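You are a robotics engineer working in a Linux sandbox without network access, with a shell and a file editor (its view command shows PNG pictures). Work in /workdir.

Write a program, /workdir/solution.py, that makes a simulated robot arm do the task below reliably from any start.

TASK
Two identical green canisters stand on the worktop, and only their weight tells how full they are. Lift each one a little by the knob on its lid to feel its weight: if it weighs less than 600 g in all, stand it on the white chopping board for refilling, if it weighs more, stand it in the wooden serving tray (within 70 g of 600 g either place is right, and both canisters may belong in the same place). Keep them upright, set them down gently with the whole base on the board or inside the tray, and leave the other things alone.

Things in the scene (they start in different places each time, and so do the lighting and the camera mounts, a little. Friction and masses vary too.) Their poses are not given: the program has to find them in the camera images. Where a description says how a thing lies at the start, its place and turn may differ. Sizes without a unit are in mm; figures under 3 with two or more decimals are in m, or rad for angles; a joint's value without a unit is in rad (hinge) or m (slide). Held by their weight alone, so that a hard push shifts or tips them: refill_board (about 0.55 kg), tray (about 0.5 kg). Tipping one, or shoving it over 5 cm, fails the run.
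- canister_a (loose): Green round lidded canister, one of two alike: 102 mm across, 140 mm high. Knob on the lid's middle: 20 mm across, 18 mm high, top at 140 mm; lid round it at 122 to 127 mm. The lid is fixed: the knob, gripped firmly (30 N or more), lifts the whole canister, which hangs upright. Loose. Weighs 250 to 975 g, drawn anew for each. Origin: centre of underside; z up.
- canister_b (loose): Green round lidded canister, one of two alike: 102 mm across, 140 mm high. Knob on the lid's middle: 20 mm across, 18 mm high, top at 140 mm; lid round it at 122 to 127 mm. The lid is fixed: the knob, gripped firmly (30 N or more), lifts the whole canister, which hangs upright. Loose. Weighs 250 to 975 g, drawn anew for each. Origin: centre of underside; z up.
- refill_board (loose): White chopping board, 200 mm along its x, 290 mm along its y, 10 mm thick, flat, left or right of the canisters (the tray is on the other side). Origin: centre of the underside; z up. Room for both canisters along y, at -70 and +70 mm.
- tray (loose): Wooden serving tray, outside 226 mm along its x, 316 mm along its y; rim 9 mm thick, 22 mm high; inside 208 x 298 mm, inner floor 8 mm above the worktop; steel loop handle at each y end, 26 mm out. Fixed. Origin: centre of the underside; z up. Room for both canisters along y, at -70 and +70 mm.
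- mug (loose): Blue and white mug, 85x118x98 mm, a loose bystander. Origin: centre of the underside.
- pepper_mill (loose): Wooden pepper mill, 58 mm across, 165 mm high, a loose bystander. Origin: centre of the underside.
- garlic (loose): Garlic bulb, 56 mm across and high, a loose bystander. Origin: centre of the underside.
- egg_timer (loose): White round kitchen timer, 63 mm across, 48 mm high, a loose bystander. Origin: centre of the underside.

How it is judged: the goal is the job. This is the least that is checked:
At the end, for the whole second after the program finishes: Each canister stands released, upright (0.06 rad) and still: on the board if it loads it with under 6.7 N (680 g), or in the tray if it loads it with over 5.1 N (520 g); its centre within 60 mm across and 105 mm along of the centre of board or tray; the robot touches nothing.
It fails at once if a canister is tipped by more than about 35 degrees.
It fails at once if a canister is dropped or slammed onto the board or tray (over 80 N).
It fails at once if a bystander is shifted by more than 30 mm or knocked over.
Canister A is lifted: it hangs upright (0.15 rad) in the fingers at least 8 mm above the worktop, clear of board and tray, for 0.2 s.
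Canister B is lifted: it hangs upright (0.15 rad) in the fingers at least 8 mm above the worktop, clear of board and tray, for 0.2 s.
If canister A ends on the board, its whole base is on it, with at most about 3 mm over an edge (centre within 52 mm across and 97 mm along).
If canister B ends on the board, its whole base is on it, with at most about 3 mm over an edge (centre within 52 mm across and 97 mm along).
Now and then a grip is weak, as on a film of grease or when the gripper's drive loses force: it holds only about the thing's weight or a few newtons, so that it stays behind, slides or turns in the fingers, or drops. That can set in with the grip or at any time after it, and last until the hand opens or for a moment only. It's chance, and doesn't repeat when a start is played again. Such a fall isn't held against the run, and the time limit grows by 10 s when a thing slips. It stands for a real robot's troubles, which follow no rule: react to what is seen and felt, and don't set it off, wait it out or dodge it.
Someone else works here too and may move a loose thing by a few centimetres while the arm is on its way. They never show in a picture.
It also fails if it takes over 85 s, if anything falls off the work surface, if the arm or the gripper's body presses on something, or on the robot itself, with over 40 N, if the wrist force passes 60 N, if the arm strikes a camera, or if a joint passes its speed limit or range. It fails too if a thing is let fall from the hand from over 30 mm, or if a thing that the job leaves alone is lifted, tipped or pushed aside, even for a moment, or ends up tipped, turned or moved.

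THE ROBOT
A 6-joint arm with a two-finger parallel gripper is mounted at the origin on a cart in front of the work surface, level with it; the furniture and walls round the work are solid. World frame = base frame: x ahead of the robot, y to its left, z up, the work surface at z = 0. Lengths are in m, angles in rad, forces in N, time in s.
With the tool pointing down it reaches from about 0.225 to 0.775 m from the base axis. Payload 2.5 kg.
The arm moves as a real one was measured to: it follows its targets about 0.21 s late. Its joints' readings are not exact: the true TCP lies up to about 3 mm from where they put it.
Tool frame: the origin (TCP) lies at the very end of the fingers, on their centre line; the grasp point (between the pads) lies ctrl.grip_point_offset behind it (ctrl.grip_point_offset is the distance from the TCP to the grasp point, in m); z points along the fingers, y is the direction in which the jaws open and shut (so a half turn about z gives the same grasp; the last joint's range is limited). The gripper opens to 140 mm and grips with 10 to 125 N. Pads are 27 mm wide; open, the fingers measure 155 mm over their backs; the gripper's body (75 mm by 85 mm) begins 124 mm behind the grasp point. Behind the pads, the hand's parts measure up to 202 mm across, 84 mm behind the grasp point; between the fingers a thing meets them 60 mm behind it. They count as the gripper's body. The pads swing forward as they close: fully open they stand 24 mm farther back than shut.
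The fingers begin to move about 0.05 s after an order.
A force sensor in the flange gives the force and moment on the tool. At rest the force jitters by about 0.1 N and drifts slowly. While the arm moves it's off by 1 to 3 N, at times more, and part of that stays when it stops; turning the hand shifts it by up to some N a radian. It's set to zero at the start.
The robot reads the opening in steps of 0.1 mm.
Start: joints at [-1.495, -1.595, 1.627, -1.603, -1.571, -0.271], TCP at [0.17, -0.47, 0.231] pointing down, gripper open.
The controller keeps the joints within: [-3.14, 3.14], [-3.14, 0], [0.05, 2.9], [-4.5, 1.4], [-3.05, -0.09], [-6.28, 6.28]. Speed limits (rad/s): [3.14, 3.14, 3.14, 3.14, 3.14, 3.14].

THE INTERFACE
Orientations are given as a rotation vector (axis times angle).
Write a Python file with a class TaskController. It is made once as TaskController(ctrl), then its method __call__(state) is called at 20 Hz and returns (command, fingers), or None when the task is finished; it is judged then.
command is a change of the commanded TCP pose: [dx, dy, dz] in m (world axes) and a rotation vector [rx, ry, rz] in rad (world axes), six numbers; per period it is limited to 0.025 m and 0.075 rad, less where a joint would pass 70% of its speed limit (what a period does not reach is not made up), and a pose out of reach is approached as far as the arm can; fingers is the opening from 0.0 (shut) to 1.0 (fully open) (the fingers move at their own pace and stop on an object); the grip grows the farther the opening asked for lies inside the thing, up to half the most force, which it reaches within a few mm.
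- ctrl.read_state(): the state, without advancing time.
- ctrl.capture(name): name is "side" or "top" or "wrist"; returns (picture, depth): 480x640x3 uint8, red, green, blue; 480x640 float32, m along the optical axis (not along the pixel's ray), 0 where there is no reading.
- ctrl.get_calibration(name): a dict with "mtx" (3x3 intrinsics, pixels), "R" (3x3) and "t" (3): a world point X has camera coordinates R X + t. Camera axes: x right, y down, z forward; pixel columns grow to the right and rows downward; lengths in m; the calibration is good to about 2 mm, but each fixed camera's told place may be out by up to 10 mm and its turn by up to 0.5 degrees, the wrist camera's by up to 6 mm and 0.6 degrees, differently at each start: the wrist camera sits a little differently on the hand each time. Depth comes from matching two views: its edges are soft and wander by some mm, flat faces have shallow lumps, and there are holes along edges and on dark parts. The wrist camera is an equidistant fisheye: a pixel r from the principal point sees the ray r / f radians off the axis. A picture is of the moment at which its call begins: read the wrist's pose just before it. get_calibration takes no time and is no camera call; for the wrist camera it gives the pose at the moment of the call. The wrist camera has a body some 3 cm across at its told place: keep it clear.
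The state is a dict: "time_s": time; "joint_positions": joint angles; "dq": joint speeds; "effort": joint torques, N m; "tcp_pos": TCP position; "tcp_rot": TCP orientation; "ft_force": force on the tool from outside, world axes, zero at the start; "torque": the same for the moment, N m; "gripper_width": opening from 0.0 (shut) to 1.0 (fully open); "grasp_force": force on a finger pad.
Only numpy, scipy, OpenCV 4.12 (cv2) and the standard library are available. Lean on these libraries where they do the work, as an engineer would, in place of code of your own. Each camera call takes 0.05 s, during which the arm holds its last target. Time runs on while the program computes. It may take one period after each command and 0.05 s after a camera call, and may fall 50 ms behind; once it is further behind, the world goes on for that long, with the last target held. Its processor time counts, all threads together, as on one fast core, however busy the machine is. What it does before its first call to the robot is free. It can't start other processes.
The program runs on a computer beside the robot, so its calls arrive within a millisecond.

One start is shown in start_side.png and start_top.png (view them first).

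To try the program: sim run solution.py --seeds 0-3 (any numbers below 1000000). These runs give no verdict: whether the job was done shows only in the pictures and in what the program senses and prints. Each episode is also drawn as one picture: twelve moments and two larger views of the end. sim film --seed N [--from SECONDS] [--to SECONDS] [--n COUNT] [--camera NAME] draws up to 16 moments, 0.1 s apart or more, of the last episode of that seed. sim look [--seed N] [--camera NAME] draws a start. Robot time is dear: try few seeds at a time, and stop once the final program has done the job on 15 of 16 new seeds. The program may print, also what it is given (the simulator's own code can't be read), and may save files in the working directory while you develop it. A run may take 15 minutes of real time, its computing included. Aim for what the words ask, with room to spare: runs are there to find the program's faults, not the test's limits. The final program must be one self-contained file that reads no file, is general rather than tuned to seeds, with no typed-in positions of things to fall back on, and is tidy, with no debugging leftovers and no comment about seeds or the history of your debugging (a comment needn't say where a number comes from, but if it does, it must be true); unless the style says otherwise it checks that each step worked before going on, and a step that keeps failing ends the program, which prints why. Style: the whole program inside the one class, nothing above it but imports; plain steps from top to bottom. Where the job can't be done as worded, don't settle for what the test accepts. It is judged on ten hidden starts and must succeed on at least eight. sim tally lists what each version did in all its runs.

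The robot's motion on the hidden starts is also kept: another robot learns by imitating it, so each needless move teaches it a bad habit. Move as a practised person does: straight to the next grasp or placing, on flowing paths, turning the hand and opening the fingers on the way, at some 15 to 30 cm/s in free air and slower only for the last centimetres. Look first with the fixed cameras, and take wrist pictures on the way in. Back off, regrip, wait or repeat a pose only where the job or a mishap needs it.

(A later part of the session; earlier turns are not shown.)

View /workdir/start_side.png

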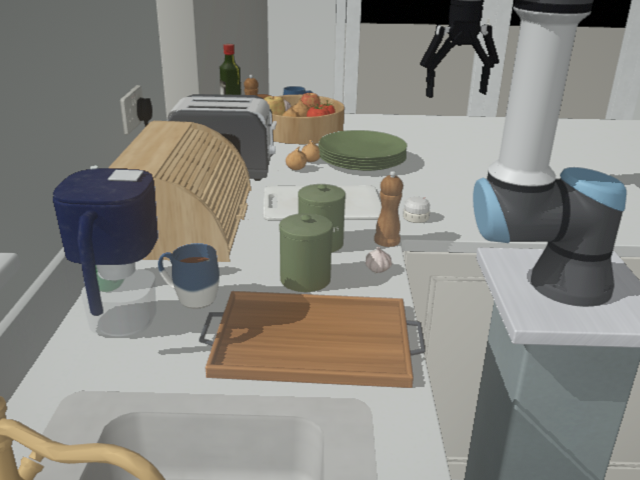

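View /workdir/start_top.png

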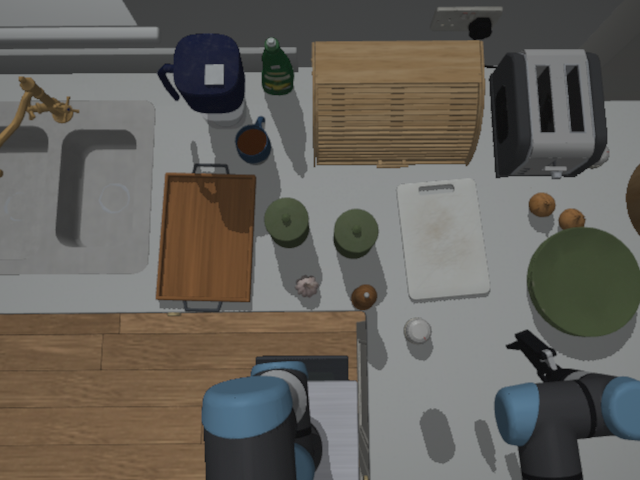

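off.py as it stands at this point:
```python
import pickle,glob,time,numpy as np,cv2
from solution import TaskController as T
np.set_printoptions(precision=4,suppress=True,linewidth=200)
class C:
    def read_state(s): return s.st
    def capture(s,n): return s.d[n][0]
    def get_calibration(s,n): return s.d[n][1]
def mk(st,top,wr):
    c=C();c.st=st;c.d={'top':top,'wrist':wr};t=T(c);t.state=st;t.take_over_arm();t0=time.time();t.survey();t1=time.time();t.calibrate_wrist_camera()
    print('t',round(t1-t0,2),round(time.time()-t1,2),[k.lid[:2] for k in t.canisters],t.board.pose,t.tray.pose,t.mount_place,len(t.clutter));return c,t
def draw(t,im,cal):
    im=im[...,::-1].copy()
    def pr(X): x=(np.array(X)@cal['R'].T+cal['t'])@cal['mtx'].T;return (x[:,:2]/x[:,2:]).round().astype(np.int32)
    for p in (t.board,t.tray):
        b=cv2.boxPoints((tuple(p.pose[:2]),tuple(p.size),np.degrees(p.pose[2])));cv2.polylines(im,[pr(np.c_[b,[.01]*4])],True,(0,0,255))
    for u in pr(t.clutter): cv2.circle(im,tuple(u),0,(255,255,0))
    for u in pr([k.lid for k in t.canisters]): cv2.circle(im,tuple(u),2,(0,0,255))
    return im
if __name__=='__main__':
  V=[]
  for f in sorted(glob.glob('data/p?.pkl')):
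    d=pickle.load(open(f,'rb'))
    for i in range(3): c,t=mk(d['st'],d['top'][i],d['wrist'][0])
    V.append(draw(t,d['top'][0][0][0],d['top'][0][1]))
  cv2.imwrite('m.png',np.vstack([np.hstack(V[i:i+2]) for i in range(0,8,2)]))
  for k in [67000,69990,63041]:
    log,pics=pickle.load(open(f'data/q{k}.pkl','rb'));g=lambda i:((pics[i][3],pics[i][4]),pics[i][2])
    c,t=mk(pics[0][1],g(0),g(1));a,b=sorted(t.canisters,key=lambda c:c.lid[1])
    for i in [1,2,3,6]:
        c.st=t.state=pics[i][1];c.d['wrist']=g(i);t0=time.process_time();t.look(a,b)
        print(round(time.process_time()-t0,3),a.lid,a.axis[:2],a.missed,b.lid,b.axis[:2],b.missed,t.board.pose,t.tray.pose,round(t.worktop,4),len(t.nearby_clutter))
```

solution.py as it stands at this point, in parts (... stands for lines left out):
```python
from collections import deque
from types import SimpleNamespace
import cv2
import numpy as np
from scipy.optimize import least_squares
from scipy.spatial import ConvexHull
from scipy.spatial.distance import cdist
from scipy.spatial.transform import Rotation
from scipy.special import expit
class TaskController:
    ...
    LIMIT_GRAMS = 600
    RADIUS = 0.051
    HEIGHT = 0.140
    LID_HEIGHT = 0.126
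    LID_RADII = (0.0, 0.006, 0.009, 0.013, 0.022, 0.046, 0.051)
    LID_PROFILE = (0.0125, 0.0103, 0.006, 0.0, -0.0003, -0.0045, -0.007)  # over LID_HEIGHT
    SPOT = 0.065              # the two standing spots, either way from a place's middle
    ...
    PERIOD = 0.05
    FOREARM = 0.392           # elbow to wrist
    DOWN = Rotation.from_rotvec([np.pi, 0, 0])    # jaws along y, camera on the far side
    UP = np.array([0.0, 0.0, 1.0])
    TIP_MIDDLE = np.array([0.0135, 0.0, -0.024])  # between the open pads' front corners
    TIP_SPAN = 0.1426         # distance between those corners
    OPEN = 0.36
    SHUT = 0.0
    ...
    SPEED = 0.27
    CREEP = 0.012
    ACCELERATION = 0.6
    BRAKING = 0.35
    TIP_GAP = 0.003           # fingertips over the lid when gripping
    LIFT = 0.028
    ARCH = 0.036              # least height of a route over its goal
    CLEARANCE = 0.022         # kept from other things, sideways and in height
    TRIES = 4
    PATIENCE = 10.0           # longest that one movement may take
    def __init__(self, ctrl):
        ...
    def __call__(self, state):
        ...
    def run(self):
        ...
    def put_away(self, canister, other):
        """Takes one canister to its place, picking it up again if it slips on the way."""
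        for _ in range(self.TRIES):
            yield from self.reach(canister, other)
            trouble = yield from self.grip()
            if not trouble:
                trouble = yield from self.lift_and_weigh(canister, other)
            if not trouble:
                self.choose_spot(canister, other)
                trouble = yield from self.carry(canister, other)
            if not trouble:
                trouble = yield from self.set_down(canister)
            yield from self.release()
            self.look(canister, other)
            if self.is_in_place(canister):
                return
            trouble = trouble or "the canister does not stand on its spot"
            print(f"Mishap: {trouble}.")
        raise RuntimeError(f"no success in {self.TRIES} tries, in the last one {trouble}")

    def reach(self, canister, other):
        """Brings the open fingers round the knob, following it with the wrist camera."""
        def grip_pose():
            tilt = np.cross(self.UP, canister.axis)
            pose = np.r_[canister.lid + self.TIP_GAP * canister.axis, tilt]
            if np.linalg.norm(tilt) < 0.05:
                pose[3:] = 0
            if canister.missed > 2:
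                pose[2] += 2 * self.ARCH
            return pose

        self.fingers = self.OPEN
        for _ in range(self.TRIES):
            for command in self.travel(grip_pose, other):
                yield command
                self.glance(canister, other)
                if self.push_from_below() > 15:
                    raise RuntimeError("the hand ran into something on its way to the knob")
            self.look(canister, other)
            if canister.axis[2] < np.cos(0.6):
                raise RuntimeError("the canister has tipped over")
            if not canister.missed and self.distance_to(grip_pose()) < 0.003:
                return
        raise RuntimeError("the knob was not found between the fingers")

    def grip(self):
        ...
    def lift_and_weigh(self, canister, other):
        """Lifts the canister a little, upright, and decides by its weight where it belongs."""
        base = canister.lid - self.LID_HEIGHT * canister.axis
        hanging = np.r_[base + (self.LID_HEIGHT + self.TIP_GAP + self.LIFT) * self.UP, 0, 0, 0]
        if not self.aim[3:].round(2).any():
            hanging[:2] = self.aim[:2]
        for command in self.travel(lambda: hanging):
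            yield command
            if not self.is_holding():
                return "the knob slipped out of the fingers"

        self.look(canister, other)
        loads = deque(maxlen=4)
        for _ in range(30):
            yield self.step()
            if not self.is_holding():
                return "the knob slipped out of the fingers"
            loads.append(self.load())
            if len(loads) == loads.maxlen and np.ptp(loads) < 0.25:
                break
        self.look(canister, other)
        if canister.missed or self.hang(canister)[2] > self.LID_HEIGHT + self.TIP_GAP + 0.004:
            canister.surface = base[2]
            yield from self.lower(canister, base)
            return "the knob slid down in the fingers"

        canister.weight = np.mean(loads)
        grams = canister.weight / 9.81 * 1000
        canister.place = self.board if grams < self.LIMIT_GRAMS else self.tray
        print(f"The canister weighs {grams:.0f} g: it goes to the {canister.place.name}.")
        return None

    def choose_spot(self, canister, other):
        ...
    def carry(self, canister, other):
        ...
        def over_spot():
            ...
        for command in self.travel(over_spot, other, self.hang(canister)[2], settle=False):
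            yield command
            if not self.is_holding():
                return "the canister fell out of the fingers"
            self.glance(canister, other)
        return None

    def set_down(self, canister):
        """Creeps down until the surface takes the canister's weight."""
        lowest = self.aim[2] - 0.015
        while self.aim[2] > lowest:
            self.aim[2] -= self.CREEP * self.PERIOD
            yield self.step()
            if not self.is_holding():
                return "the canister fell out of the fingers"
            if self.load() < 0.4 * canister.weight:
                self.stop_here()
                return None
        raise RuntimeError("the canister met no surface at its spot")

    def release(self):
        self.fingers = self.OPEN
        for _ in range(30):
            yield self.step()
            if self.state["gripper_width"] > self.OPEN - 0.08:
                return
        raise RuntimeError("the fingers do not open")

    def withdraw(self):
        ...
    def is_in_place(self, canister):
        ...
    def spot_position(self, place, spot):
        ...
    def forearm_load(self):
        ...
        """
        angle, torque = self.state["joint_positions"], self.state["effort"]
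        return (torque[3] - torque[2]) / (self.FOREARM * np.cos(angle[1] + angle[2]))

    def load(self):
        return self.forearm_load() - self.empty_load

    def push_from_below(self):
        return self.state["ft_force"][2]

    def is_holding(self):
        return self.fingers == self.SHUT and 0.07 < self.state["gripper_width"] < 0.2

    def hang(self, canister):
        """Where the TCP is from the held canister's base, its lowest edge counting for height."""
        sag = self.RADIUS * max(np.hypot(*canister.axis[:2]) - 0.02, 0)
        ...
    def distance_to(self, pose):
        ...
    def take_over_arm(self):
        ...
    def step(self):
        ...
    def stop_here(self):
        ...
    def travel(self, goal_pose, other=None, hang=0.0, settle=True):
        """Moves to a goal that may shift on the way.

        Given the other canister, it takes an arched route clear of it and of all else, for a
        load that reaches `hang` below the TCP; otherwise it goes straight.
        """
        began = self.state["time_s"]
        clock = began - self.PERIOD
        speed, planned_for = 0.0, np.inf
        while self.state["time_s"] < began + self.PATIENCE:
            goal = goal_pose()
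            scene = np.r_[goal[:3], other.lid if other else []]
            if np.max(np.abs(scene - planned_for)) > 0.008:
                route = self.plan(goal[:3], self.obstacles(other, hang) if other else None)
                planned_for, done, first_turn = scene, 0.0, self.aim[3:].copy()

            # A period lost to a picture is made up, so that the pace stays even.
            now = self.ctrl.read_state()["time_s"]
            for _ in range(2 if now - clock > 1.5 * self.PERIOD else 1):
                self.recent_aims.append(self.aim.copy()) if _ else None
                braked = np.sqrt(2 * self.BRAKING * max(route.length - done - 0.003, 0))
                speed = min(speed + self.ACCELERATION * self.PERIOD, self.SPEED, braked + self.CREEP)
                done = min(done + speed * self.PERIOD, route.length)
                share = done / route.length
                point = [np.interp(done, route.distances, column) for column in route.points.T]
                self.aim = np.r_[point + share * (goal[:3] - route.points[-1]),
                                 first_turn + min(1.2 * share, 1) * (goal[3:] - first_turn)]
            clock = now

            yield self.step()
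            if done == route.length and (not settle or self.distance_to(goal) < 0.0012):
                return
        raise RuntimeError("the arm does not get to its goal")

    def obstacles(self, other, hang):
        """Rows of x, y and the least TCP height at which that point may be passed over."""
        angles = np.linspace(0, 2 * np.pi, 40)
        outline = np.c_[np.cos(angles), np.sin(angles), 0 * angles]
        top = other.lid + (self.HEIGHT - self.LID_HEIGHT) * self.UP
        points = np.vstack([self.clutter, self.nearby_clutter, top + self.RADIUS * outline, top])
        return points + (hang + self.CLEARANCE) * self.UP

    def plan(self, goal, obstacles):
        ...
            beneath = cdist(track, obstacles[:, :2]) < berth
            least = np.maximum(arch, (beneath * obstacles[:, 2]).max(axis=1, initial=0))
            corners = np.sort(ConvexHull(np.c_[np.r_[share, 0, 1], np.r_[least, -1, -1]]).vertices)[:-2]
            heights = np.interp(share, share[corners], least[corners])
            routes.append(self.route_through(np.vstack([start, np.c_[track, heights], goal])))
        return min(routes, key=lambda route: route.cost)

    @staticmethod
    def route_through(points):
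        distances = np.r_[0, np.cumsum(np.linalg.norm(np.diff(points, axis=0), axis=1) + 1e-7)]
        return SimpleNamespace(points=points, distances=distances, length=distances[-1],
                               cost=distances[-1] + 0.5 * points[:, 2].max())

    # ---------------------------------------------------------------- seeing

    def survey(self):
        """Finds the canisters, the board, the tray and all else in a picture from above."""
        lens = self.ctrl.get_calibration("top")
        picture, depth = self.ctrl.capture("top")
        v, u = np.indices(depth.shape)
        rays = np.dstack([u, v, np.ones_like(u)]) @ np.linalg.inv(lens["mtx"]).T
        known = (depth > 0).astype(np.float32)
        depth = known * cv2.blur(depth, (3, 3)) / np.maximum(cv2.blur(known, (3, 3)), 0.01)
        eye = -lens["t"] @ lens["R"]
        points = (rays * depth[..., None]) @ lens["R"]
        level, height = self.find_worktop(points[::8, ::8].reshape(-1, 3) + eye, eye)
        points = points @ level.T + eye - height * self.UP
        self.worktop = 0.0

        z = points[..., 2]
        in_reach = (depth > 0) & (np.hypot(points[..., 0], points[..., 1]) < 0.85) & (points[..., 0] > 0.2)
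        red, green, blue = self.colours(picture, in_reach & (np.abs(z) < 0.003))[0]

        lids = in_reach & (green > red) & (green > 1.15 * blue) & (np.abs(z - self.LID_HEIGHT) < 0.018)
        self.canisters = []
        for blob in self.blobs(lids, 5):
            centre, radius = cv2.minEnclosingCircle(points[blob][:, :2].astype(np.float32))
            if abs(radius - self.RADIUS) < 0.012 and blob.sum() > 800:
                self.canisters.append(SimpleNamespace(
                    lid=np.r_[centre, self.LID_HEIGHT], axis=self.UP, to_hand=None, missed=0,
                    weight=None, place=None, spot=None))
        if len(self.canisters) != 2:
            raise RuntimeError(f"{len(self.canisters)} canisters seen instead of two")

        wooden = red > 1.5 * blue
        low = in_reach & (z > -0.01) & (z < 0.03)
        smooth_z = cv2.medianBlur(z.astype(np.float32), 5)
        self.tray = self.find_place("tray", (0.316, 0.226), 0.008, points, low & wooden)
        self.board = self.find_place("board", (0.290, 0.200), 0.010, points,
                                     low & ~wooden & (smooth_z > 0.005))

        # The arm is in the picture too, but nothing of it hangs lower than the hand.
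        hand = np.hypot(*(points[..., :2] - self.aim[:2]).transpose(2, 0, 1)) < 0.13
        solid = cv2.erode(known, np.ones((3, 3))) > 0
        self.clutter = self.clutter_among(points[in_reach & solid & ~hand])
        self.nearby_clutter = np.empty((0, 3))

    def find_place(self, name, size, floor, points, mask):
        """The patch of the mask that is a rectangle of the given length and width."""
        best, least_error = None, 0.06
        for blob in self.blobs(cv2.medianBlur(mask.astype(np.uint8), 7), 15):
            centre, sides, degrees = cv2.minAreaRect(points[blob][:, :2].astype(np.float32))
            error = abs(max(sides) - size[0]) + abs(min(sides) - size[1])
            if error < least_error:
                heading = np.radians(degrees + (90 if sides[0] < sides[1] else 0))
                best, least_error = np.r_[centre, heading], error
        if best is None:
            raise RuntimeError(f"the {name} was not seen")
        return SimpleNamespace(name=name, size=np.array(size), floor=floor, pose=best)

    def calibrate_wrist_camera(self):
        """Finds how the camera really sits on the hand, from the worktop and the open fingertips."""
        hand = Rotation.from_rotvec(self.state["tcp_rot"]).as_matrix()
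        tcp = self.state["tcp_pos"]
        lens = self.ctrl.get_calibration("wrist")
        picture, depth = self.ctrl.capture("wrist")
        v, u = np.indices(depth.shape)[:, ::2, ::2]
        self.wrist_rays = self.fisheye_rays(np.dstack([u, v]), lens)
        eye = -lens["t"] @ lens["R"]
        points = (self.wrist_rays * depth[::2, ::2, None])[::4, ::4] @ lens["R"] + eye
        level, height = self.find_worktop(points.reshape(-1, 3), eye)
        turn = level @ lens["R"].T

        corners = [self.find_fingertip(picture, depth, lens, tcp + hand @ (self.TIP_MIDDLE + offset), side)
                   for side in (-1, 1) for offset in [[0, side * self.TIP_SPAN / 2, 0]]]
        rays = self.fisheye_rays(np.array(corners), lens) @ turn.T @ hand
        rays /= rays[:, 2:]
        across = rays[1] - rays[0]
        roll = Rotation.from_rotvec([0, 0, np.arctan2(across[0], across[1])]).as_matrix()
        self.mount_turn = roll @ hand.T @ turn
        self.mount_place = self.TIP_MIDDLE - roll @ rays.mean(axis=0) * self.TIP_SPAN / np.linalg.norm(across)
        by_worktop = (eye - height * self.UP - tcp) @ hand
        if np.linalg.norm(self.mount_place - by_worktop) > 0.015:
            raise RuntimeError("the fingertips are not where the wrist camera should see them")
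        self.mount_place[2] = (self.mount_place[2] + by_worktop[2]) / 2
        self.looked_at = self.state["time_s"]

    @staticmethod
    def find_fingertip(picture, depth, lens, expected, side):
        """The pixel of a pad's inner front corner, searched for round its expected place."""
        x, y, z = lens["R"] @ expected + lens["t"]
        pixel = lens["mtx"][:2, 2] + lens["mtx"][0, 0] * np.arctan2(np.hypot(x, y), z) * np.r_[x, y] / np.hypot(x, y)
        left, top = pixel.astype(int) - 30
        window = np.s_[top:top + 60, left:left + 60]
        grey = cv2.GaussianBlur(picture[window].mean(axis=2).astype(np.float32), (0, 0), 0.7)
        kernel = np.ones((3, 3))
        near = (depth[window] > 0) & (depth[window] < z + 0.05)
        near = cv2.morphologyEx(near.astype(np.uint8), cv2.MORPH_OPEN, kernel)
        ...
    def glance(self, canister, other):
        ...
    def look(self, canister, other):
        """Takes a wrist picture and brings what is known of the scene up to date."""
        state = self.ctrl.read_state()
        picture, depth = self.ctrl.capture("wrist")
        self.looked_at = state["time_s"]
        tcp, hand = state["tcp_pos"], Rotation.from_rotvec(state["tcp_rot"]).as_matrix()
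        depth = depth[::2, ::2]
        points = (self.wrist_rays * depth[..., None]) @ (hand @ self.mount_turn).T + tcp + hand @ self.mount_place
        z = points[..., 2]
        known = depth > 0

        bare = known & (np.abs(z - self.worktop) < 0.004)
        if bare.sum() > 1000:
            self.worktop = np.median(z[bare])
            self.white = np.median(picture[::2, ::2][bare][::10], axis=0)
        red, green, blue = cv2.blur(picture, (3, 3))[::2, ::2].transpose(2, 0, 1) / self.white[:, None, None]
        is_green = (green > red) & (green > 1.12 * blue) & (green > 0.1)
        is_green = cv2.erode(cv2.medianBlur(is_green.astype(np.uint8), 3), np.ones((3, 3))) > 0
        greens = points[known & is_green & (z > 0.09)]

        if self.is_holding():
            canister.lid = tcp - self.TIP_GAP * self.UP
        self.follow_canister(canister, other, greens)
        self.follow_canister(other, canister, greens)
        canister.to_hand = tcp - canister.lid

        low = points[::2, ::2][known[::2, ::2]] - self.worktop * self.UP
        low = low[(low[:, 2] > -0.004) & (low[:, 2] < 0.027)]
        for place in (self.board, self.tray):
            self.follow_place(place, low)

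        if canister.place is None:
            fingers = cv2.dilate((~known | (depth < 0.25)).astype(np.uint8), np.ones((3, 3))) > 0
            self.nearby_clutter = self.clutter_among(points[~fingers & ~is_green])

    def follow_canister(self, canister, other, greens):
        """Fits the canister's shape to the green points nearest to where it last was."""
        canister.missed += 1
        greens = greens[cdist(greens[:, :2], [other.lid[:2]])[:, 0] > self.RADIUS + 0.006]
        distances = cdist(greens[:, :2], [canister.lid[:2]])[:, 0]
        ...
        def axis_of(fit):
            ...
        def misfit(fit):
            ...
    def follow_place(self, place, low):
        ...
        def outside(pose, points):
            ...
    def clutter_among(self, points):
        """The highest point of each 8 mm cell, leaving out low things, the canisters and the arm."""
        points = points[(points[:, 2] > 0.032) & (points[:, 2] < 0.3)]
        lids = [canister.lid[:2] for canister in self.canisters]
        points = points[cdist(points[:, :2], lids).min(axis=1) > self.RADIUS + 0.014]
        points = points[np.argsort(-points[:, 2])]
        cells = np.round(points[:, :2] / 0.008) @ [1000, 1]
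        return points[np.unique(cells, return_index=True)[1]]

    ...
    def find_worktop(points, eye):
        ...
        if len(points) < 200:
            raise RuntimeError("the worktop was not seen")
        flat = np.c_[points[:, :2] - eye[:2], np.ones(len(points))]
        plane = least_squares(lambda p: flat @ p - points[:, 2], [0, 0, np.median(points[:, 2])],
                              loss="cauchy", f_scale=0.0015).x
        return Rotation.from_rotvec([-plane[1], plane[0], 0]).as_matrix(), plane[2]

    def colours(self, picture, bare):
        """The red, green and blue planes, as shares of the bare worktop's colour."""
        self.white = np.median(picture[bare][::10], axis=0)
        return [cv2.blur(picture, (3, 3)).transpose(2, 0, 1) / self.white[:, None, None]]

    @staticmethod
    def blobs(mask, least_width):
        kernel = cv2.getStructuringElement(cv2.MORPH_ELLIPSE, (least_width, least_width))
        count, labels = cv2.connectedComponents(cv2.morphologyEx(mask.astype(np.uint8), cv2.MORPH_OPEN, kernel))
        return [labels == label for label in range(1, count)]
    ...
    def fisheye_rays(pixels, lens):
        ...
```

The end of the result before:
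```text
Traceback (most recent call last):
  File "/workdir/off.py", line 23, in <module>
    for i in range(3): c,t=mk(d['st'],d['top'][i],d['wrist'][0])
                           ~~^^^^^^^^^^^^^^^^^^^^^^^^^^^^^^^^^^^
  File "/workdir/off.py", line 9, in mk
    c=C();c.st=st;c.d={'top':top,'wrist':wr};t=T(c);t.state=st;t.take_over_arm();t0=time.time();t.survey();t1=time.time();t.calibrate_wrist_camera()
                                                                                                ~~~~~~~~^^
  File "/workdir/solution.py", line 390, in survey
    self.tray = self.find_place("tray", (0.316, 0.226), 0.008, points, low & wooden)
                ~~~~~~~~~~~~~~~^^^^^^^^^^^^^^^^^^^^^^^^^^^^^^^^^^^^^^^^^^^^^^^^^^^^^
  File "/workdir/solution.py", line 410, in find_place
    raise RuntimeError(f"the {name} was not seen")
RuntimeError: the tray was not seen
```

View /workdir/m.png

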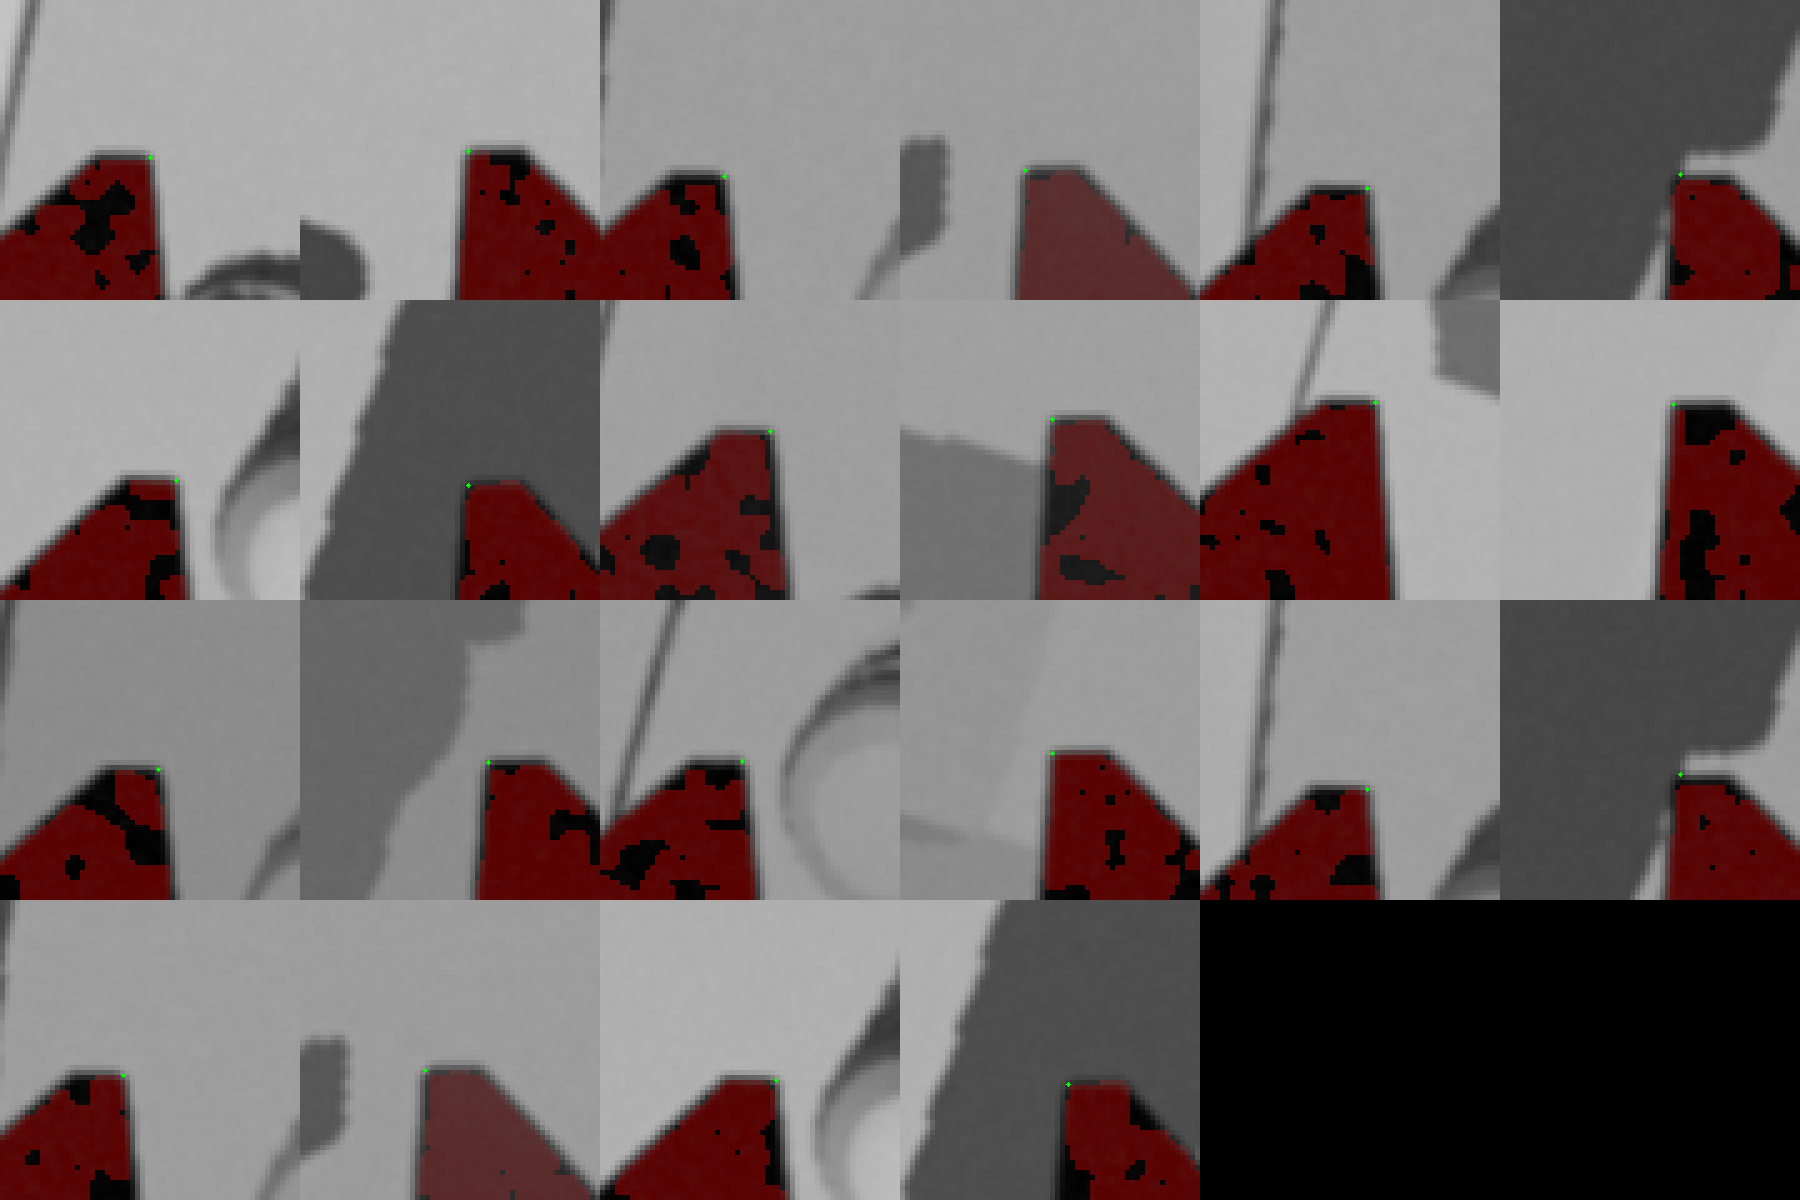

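```bash
cd /workdir; cat > dbg.py <<'E'
from off import *
V=[]
def fp(self,name,size,floor,points,mask):
    V.append(mask.astype(np.uint8)*255)
    for b in self.blobs(cv2.medianBlur(mask.astype(np.uint8), 7), 15): print(name,cv2.minAreaRect(points[b][:, :2].astype(np.float32)))
T.find_place=fp
for k in (0,4):
    d=pickle.load(open(f'data/p{k}.pkl','rb'))
    try: mk(d['st'],d['top'][0],d['wrist'][0])
    except AttributeError: pass
cv2.imwrite('m.png',np.vstack([np.hstack(V[:2]),np.hstack(V[2:])]))
E
python3 dbg.py
```

View /workdir/m.png

```text
tray ((0.4867154061794281, 0.10796528309583664), (0.41334477066993713, 0.3141688108444214), 84.73892211914062)
board ((0.4852752387523651, -0.27172815799713135), (0.30020397901535034, 0.4155828058719635), 6.886242866516113)
tray ((0.5061687231063843, 0.13596755266189575), (0.4676835238933563, 0.33996886014938354), 83.22616577148438)
board ((0.472930371761322, -0.26460719108581543), (0.34853506088256836, 0.3563486635684967), 85.25292205810547)
```

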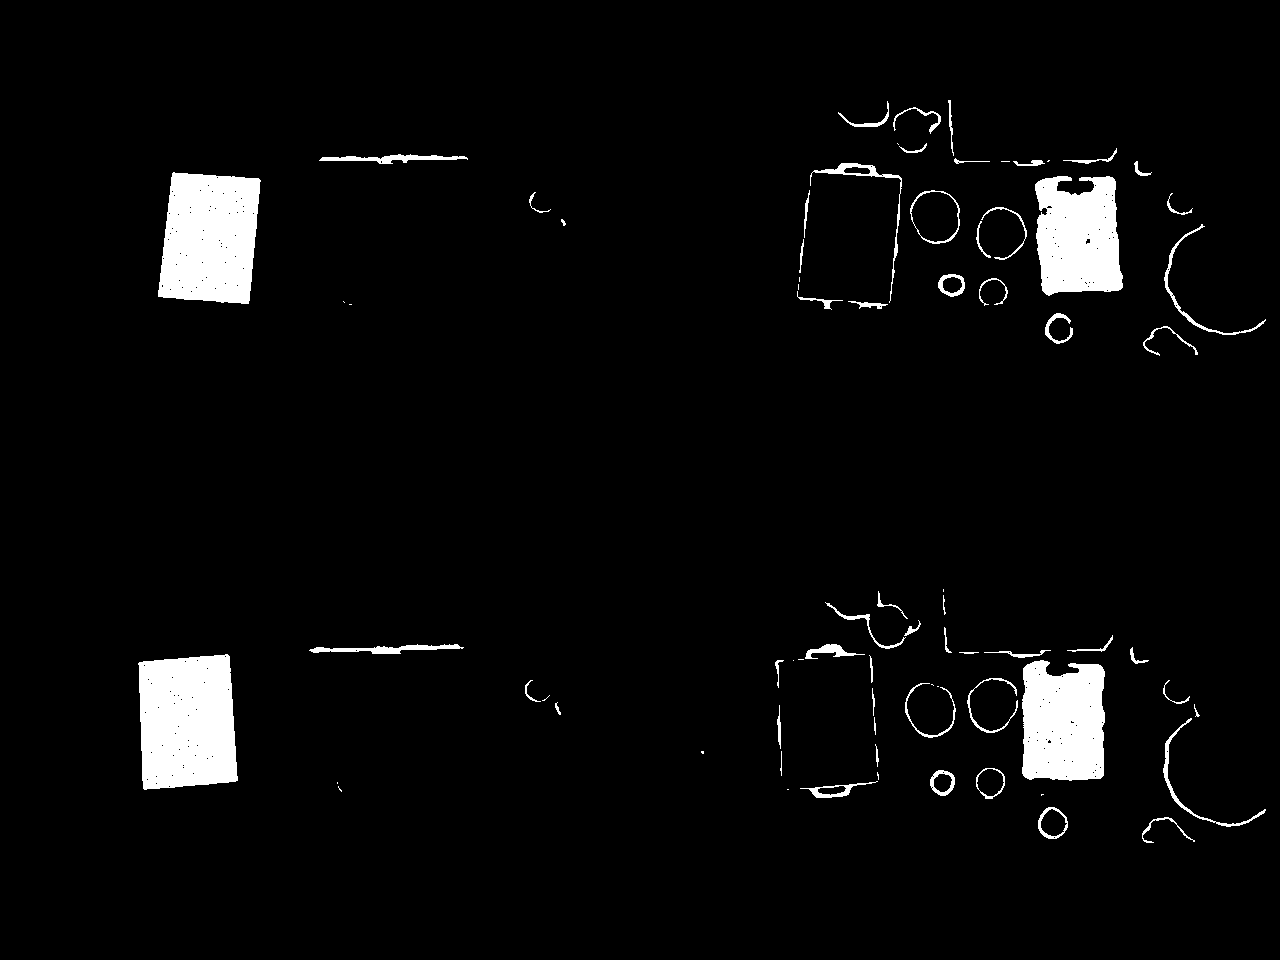

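```bash
cd /workdir; cat > ed.py <<'E'
def edit(pairs,f='solution.py'):
    s=open(f).read()
    for a,b in pairs:
        assert s.count(a)==1,(s.count(a),a)
        s=s.replace(a,b)
    open(f,'w').write(s)
E
python3 - <<'E'
from ed import edit
edit([
("cv2.minAreaRect(points[blob][:, :2]","cv2.minAreaRect(points[blob & mask][:, :2]"),
("""        depth = known * cv2.blur(depth, (3, 3)) / np.maximum(cv2.blur(known, (3, 3)), 0.01)
""","""        depth = cv2.blur(depth, (3, 3)) / np.maximum(cv2.blur(known, (3, 3)), 0.01)
"""),
("self.colours(picture, in_reach & (np.abs(z) < 0.003))[0]","self.colours(picture, picture[in_reach & (np.abs(z) < 0.003)])"),
('''    def colours(self, picture, bare):
        """The red, green and blue planes, as shares of the bare worktop's colour."""
        self.white = np.median(picture[bare][::10], axis=0)
        return [cv2.blur(picture, (3, 3)).transpose(2, 0, 1) / self.white[:, None, None]]
''','''    @staticmethod
    def colours(picture, bare_worktop):
        """The red, green and blue planes, as shares of the bare worktop's colour."""
        white = np.median(bare_worktop[::10], axis=0)
        return cv2.blur(picture, (3, 3)).transpose(2, 0, 1) / white[:, None, None]
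'''),
("""        if bare.sum() > 1000:
            self.worktop = np.median(z[bare])
            self.white = np.median(picture[::2, ::2][bare][::10], axis=0)
        red, green, blue = cv2.blur(picture, (3, 3))[::2, ::2].transpose(2, 0, 1) / self.white[:, None, None]
        is_green = (green > red) & (green > 1.12 * blue) & (green > 0.1)
        is_green = cv2.erode(cv2.medianBlur(is_green.astype(np.uint8), 3), np.ones((3, 3))) > 0
        greens = points[known & is_green & (z > 0.09)]

        if self.is_holding():
            canister.lid = tcp - self.TIP_GAP * self.UP
""","""        if bare.sum() < 500:
            raise RuntimeError("the wrist camera does not see the worktop where it should be")
        self.worktop = np.median(z[bare])
        red, green, blue = self.colours(picture, picture[bare])
        is_green = (green > red) & (green > 1.12 * blue) & (green > 0.1)
        is_green = cv2.erode(cv2.medianBlur(is_green.astype(np.uint8), 3), np.ones((3, 3))) > 0
        greens = points[known & is_green & (z > 0.09)]

        if self.is_holding():
            canister.lid = tcp - canister.to_hand
"""),
("""        depth = depth[::2, ::2]
        points = (self.wrist_rays * depth[..., None]) @ (hand @ self.mount_turn).T + tcp + hand @ self.mount_place
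""","""        picture, depth = np.ascontiguousarray(picture[::2, ::2]), depth[::2, ::2]
        from_hand = (self.wrist_rays * depth[..., None]) @ self.mount_turn.T + self.mount_place
        points = from_hand @ hand.T + tcp
"""),
("""        if canister.place is None:
            fingers = cv2.dilate((~known | (depth < 0.25)).astype(np.uint8), np.ones((3, 3))) > 0
            self.nearby_clutter = self.clutter_among(points[~fingers & ~is_green])
""","""        own = (np.abs(from_hand[..., 0]) < 0.05) & (from_hand[..., 2] < 0.01)
        own = cv2.dilate((own | is_green).astype(np.uint8), np.ones((7, 7))) > 0
        self.last_view = points[known & ~own]
"""),
("self.nearby_clutter = np.empty((0, 3))","self.last_view = np.empty((0, 3))"),
("points = np.vstack([self.clutter, self.nearby_clutter, top + self.RADIUS * outline, top])",
 "points = np.vstack([self.clutter, self.clutter_among(self.last_view), top + self.RADIUS * outline, top])"),
("""        self.look(canister, other)
        loads = deque""","""        loads = deque"""),
("""        if canister.missed or self.hang(canister)[2] > self.LID_HEIGHT + self.TIP_GAP + 0.004:
            canister.surface = base[2]
            yield from self.lower(canister, base)
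            return "the knob slid down in the fingers"

        canister.weight = np.mean(loads)
        grams = canister.weight / 9.81 * 1000
""","""        if canister.to_hand[2] > self.TIP_GAP + 0.004:
            yield from self.set_down()
            return "the knob slid down in the fingers"

        grams = np.mean(loads) / 9.81 * 1000
"""),
("yield from self.set_down(canister)","yield from self.set_down()"),
("def set_down(self, canister):","def set_down(self):"),
("""        lowest = self.aim[2] - 0.015
        while self.aim[2] > lowest:""","""        while self.aim[2] > self.worktop + self.LID_HEIGHT - 0.008:"""),
("self.load() < 0.4 * canister.weight","self.load() < 1.2"),
("the canister met no surface at its spot","the canister met no surface on its way down"),
("weight=None, place=None","place=None"),
("""        self.fingers = self.OPEN
        for _ in range(self.TRIES):
""","""        resting_force = self.state["ft_force"][2]
        for _ in range(self.TRIES):
"""),
("self.push_from_below() > 15",'self.state["ft_force"][2] > resting_force + 15'),
('''    def push_from_below(self):
        return self.state["ft_force"][2]

''',''),
("""            for _ in range(2 if now - clock > 1.5 * self.PERIOD else 1):
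                self.recent_aims.append(self.aim.copy()) if _ else None
""","""            for making_up in range(2 if now - clock > 1.5 * self.PERIOD else 1):
                if making_up:
                    self.recent_aims.append(self.aim.copy())
"""),
("""        corners = [self.find_fingertip(picture, depth, lens, tcp + hand @ (self.TIP_MIDDLE + offset), side)
                   for side in (-1, 1) for offset in [[0, side * self.TIP_SPAN / 2, 0]]]
""","""        corners = []
        for side in (-1, 1):
            expected = tcp + hand @ (self.TIP_MIDDLE + [0, side * self.TIP_SPAN / 2, 0])
            corners.append(self.find_fingertip(picture, depth, lens, expected, side))
"""),
])
E
sed -i 's/len(t.nearby_clutter)/len(t.clutter_among(t.last_view))/' off.py; OMP_NUM_THREADS=1 python3 off.py
```

View /workdir/m.png

```text
t 0.06 0.01 [array([ 0.5288, -0.0175]), array([ 0.4885, -0.1684])] [ 0.4952 -0.3637  0.0124] [0.4952 0.2004 3.0548] [ 0.0759  0.0078 -0.2237] 1777
t 0.05 0.01 [array([ 0.5302, -0.0184]), array([ 0.4872, -0.1673])] [ 0.4968 -0.3647  0.0203] [0.4957 0.2007 3.054 ] [ 0.0759  0.0078 -0.2237] 1774
t 0.04 0.01 [array([ 0.5297, -0.0172]), array([ 0.4878, -0.1675])] [ 0.4975 -0.3655  3.1319] [0.4961 0.1994 3.0596] [ 0.0759  0.0078 -0.2237] 1761
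t 0.06 0.01 [array([0.5826, 0.015 ]), array([ 0.4983, -0.1195])] [ 0.4972 -0.3828  0.1144] [0.508  0.2122 3.1209] [ 0.0786  0.0126 -0.225 ] 1912
t 0.05 0.01 [array([0.582 , 0.0101]), array([ 0.4978, -0.1199])] [ 0.4966 -0.3821  0.1185] [0.5061 0.2119 3.1177] [ 0.0786  0.0126 -0.225 ] 1913
t 0.05 0.01 [array([0.5821, 0.0123]), array([ 0.4972, -0.1211])] [ 0.4951 -0.3815  0.1316] [0.5061 0.212  3.1165] [ 0.0786  0.0126 -0.225 ] 1909
t 0.05 0.01 [array([ 0.5997, -0.1676]), array([ 0.5296, -0.0127])] [ 0.489  -0.3839  0.0865] [0.5103 0.2096 0.0199] [ 0.0791  0.0056 -0.2237] 1772
t 0.05 0.01 [array([ 0.5997, -0.1679]), array([ 0.5329, -0.0137])] [ 0.4895 -0.3858  0.0911] [0.5103 0.2098 0.0103] [ 0.0791  0.0056 -0.2237] 1732
t 0.05 0.01 [array([ 0.6003, -0.1676]), array([ 0.5312, -0.0121])] [ 0.4861 -0.3847  0.055 ] [0.5105 0.2096 0.0163] [ 0.0791  0.0056 -0.2237] 1752
t 0.05 0.01 [array([ 0.5719, -0.0831]), array([ 0.4748, -0.1765])] [ 0.5334 -0.3935  0.0468] [0.5271 0.165  3.0779] [ 0.0809  0.008  -0.2266] 1769
t 0.05 0.01 [array([ 0.5717, -0.085 ]), array([ 0.4751, -0.1763])] [ 0.5336 -0.393   0.0192] [0.5279 0.1651 3.0809] [ 0.0809  0.008  -0.2266] 1749
t 0.05 0.01 [array([ 0.5711, -0.0865]), array([ 0.4733, -0.1769])] [ 0.5336 -0.3951  0.02  ] [0.5268 0.1656 3.0787] [ 0.0809  0.008  -0.2266] 1757
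t 0.06 0.01 [array([ 0.5303, -0.1643]), array([ 0.5228, -0.0191])] [ 0.5001 -0.34    3.0666] [0.5187 0.2386 0.0509] [ 0.0745  0.0087 -0.2303] 1896
t 0.05 0.01 [array([ 0.5324, -0.1645]), array([ 0.5225, -0.0179])] [ 0.4999 -0.3388  3.0667] [0.518  0.2375 0.0442] [ 0.0745  0.0087 -0.2303] 1864
t 0.05 0.01 [array([ 0.531 , -0.1622]), array([ 0.5231, -0.0198])] [ 0.5013 -0.3401  3.0918] [0.5181 0.2385 0.0511] [ 0.0745  0.0087 -0.2303] 1903
t 0.06 0.01 [array([ 0.556 , -0.1708]), array([0.5354, 0.0036])] [ 0.469  -0.3603  3.0899] [0.5085 0.2266 3.0172] [ 0.0721  0.0068 -0.2282] 1895
t 0.05 0.01 [array([ 0.5567, -0.1662]), array([0.5372, 0.0056])] [ 0.4707 -0.357   3.0623] [0.5084 0.2276 3.0172] [ 0.0721  0.0068 -0.2282] 1854
t 0.05 0.01 [array([ 0.5573, -0.1697]), array([0.5363, 0.0031])] [ 0.4691 -0.3612  3.06  ] [0.5086 0.2266 3.016 ] [ 0.0721  0.0068 -0.2282] 1873
t 0.07 0.01 [array([0.5648, 0.0035]), array([ 0.4899, -0.1026])] [ 0.4996 -0.3958  0.0814] [0.5008 0.2044 3.0294] [ 0.0764  0.0064 -0.2218] 1895
t 0.05 0.01 [array([0.5633, 0.0035]), array([ 0.4908, -0.103 ])] [ 0.5    -0.3955  0.0717] [0.5    0.2047 3.036 ] [ 0.0764  0.0064 -0.2218] 1939
t 0.05 0.01 [array([0.5639, 0.0039]), array([ 0.4916, -0.1033])] [ 0.4976 -0.3958  0.069 ] [0.5004 0.2045 3.0288] [ 0.0764  0.0064 -0.2218] 1883
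t 0.06 0.01 [array([ 0.5498, -0.1917]), array([ 0.4475, -0.1019])] [ 0.4778 -0.3762  3.0644] [0.4913 0.2054 0.089 ] [ 0.0759  0.011  -0.2255] 1843
t 0.05 0.01 [array([ 0.5481, -0.1919]), array([ 0.4494, -0.103 ])] [ 0.4756 -0.3773  3.0706] [0.4922 0.2045 0.0929] [ 0.0759  0.011  -0.2255] 1839
t 0.05 0.01 [array([ 0.5476, -0.1917]), array([ 0.4514, -0.1022])] [ 0.48   -0.3759  3.0762] [0.4923 0.2056 0.0894] [ 0.0759  0.011  -0.2255] 1847
t 0.05 0.01 [array([ 0.5997, -0.1676]), array([ 0.5296, -0.0127])] [ 0.489  -0.3839  0.0865] [0.5103 0.2096 0.0199] [ 0.0792  0.0057 -0.2237] 1772
0.012 [ 0.5997 -0.1676  0.126 ] [0. 0.] 1 [ 0.5296 -0.0127  0.126 ] [0. 0.] 1 [ 0.4828 -0.3796  0.1078] [0.5103 0.2096 0.0199] 0.0001 146
0.023 [ 0.5914 -0.1661  0.1264] [-0.0061 -0.0013] 0 [ 0.5197 -0.0096  0.1264] [-0.0004  0.0059] 0 [ 0.4859 -0.3826  0.1132] [0.5001 0.2073 0.0192] 0.0002 1257
0.025 [ 0.591  -0.1657  0.1263] [-0.0047 -0.0007] 0 [ 0.52   -0.0092  0.1264] [0.0026 0.0091] 0 [ 0.4853 -0.3833  0.1037] [0.4989 0.2064 0.0325] 0.0001 1004
0.024 [ 0.591  -0.1659  0.1263] [-0.006  -0.0011] 0 [ 0.52   -0.009   0.1262] [-0.0027  0.0082] 0 [ 0.4854 -0.3828  0.1015] [0.4981 0.2067 0.0341] 0.0001 994
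t 0.05 0.01 [array([0.5826, 0.015 ]), array([ 0.4983, -0.1195])] [ 0.4972 -0.3828  0.1144] [0.508  0.2122 3.1209] [ 0.0786  0.0126 -0.225 ] 1912
0.02 [ 0.4983 -0.1195  0.126 ] [0. 0.] 1 [0.5826 0.015  0.126 ] [0. 0.] 1 [ 0.501  -0.3824  0.1253] [0.508  0.2122 3.1209] 0.0004 162
0.026 [ 0.5028 -0.1243  0.1266] [-0.0047  0.0016] 0 [0.5851 0.0109 0.1266] [-0.003   0.0069] 0 [ 0.5056 -0.3859  0.1294] [0.511  0.2055 3.126 ] 0.0004 471
0.026 [ 0.5026 -0.1246  0.1266] [-0.0051 -0.0017] 0 [0.5853 0.0115 0.1266] [0.0012 0.0073] 0 [ 0.5051 -0.3856  0.1294] [0.5106 0.205  3.1271] 0.0004 312
0.024 [ 0.503  -0.1246  0.1266] [-0.0024 -0.0008] 0 [0.5852 0.0115 0.1265] [0.0011 0.0047] 0 [ 0.5052 -0.3853  0.1275] [0.5101 0.2047 3.1222] 0.0004 296
t 0.05 0.01 [array([ 0.5719, -0.0831]), array([ 0.4748, -0.1765])] [ 0.5334 -0.3935  0.0468] [0.5271 0.165  3.0779] [ 0.0809  0.008  -0.2266] 1769
0.018 [ 0.4682 -0.1716  0.1263] [0.0017 0.0017] 0 [ 0.5719 -0.0831  0.126 ] [0. 0.] 1 [ 0.5281 -0.3871  0.0496] [0.5271 0.165  3.0779] 0.0003 155
0.026 [ 0.4719 -0.1744  0.1265] [-0.0048  0.0004] 0 [ 0.5694 -0.081   0.1265] [0.0033 0.005 ] 0 [ 0.5328 -0.3905  0.0535] [0.5227 0.1633 3.0868] 0.0002 359
0.025 [ 0.4884 -0.1833  0.1264] [-0.0055 -0.0015] 0 [ 0.5691 -0.081   0.1264] [0.0025 0.0036] 0 [ 0.533  -0.3903  0.0526] [0.5211 0.1636 3.0864] 0.0002 249
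0.026 [ 0.488  -0.1832  0.1264] [-0.0052 -0.0035] 0 [ 0.569  -0.0807  0.1265] [0.0029 0.0085] 0 [ 0.5325 -0.3903  0.0531] [0.522  0.1633 3.0887] 0.0002 263
```

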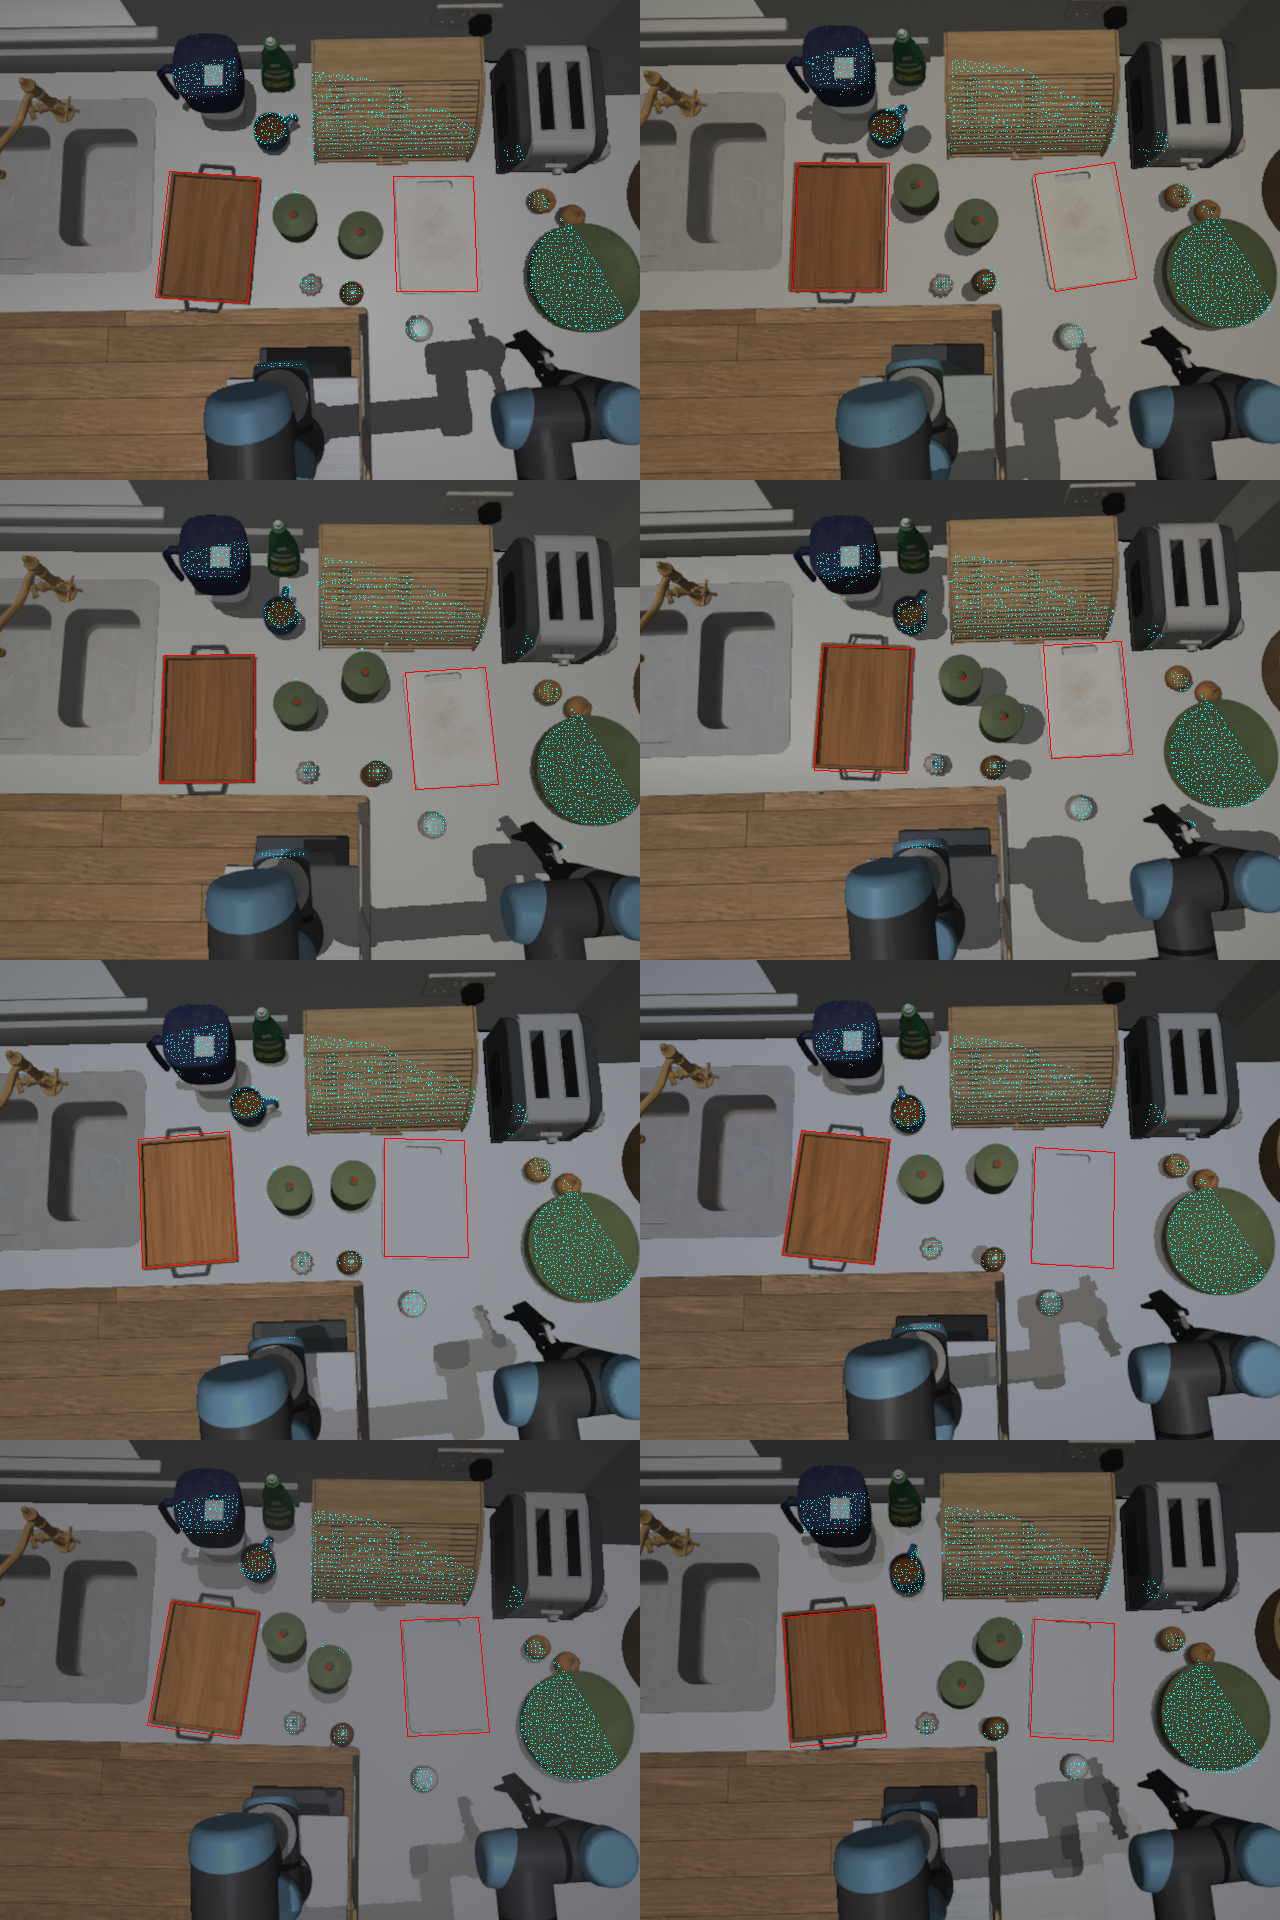

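```bash
cd /workdir; python3 - <<'E'
from ed import edit
edit([("transpose(2, 0, 1)) < 0.13","transpose(2, 0, 1)) < 0.18"),("min(axis=1) > self.RADIUS + 0.014]","min(axis=1) > self.RADIUS + 0.024]")])
E
cat > tail.py <<'E'

import pickle, sys, os
_Base = TaskController
class _Spy:
    def __init__(s, c): s.c=c; s.pics=[]
    def __getattr__(s, n): return getattr(s.c, n)
    def capture(s, n):
        st=s.c.read_state(); cal=s.c.get_calibration(n); r=s.c.capture(n); s.pics.append((n,st,cal,r[0],r[1])); return r
class TaskController(_Base):
    def __init__(s, ctrl):
        super().__init__(_Spy(ctrl)); s.log=[]; s.looks=[]
    def look(s, a, b):
        super().look(a, b)
        s.looks.append((s.looked_at,a.lid.copy(),a.axis.copy(),a.missed,b.lid.copy(),b.missed,s.board.pose.copy(),s.tray.pose.copy(),s.worktop,a.to_hand.copy()))
    def __call__(s, st):
        r=super().__call__(st)
        g=s.steps; names=[]
        while g is not None and g.gi_frame is not None: names.append(g.gi_code.co_name); g=g.gi_yieldfrom
        s.log.append(dict(st,cmd=s.commanded.copy(),tag=names[-1] if names else 'end',load=s.load()))
        if r is None:
            k=int(abs(s.ctrl.pics[0][2]['t'][0])*1e6); print('log',k)
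            for c in getattr(s,'canisters',[]):
                if c.place:
                    x,y,h=c.place.pose; d=c.lid[:2]-[x,y]
                    print(c.place.name,'along %.0f across %.0f'%(1e3*(d@[np.cos(h),np.sin(h)]),1e3*(d@[-np.sin(h),np.cos(h)])))
            pickle.dump((s.log,s.looks,s.ctrl.pics),open(f'/workdir/data/r{k}.pkl','wb'))
        return r
E
cat solution.py tail.py > dev.py; sim run dev.py --seeds 0-2
```

```text
seed 0: stopped at 15.50 s: the program stopped with an error, or used up its computing time (15.5 s)
  peaks (forces smoothed over 0.04 s; joint_speed as a share of its limit): {'wrist_N': 11.66, 'joint_speed': 0.22}
  printed:
    Traceback (most recent call last):
      File "/workdir/dev.py", line 624, in __call__
        pickle.dump((s.log,s.looks,s.ctrl.pics),open(f'/workdir/data/r{k}.pkl','wb'))
        ~~~~~~~~~~~^^^^^^^^^^^^^^^^^^^^^^^^^^^^^^^^^^^^^^^^^^^^^^^^^^^^^^^^^^^^^^^^^^
    OSError: [Errno 27] File too large
    The canister weighs 675 g: it goes to the tray.
    The canister weighs 338 g: it goes to the board.
    Done: both canisters stand in their places.
    log 67000
    tray along 73 across 2
    board along 65 across 0
seed 1: stopped at 15.40 s: the program stopped with an error, or used up its computing time (15.4 s)
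  peaks (forces smoothed over 0.04 s; joint_speed as a share of its limit): {'wrist_N': 9.64, 'joint_speed': 0.2}
  printed:
    Traceback (most recent call last):
      File "/workdir/dev.py", line 624, in __call__
        pickle.dump((s.log,s.looks,s.ctrl.pics),open(f'/workdir/data/r{k}.pkl','wb'))
        ~~~~~~~~~~~^^^^^^^^^^^^^^^^^^^^^^^^^^^^^^^^^^^^^^^^^^^^^^^^^^^^^^^^^^^^^^^^^^
    OSError: [Errno 27] File too large
    The canister weighs 537 g: it goes to the board.
    The canister weighs 391 g: it goes to the board.
    Done: both canisters stand in their places.
    log 69990
    board along -65 across -0
    board along 65 across -1
seed 2: stopped at 14.90 s: the program stopped with an error, or used up its computing time (14.9 s)
  peaks (forces smoothed over 0.04 s; joint_speed as a share of its limit): {'wrist_N': 10.2, 'joint_speed': 0.21}; upsets: ['canister_a was moved 19 mm at 1.9 s']
  printed:
    Traceback (most recent call last):
      File "/workdir/dev.py", line 624, in __call__
        pickle.dump((s.log,s.looks,s.ctrl.pics),open(f'/workdir/data/r{k}.pkl','wb'))
        ~~~~~~~~~~~^^^^^^^^^^^^^^^^^^^^^^^^^^^^^^^^^^^^^^^^^^^^^^^^^^^^^^^^^^^^^^^^^^
    OSError: [Errno 27] File too large
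    The canister weighs 845 g: it goes to the tray.
    The canister weighs 513 g: it goes to the board.
    Done: both canisters stand in their places.
    log 63041
    board along 0 across 1
    tray along 64 across -2
seed 0 drawn, picture: /workdir/pics/film_14_0.png
seed 1 drawn, picture: /workdir/pics/film_14_1.png
seed 2 drawn, picture: /workdir/pics/film_14_2.png
3 run
```

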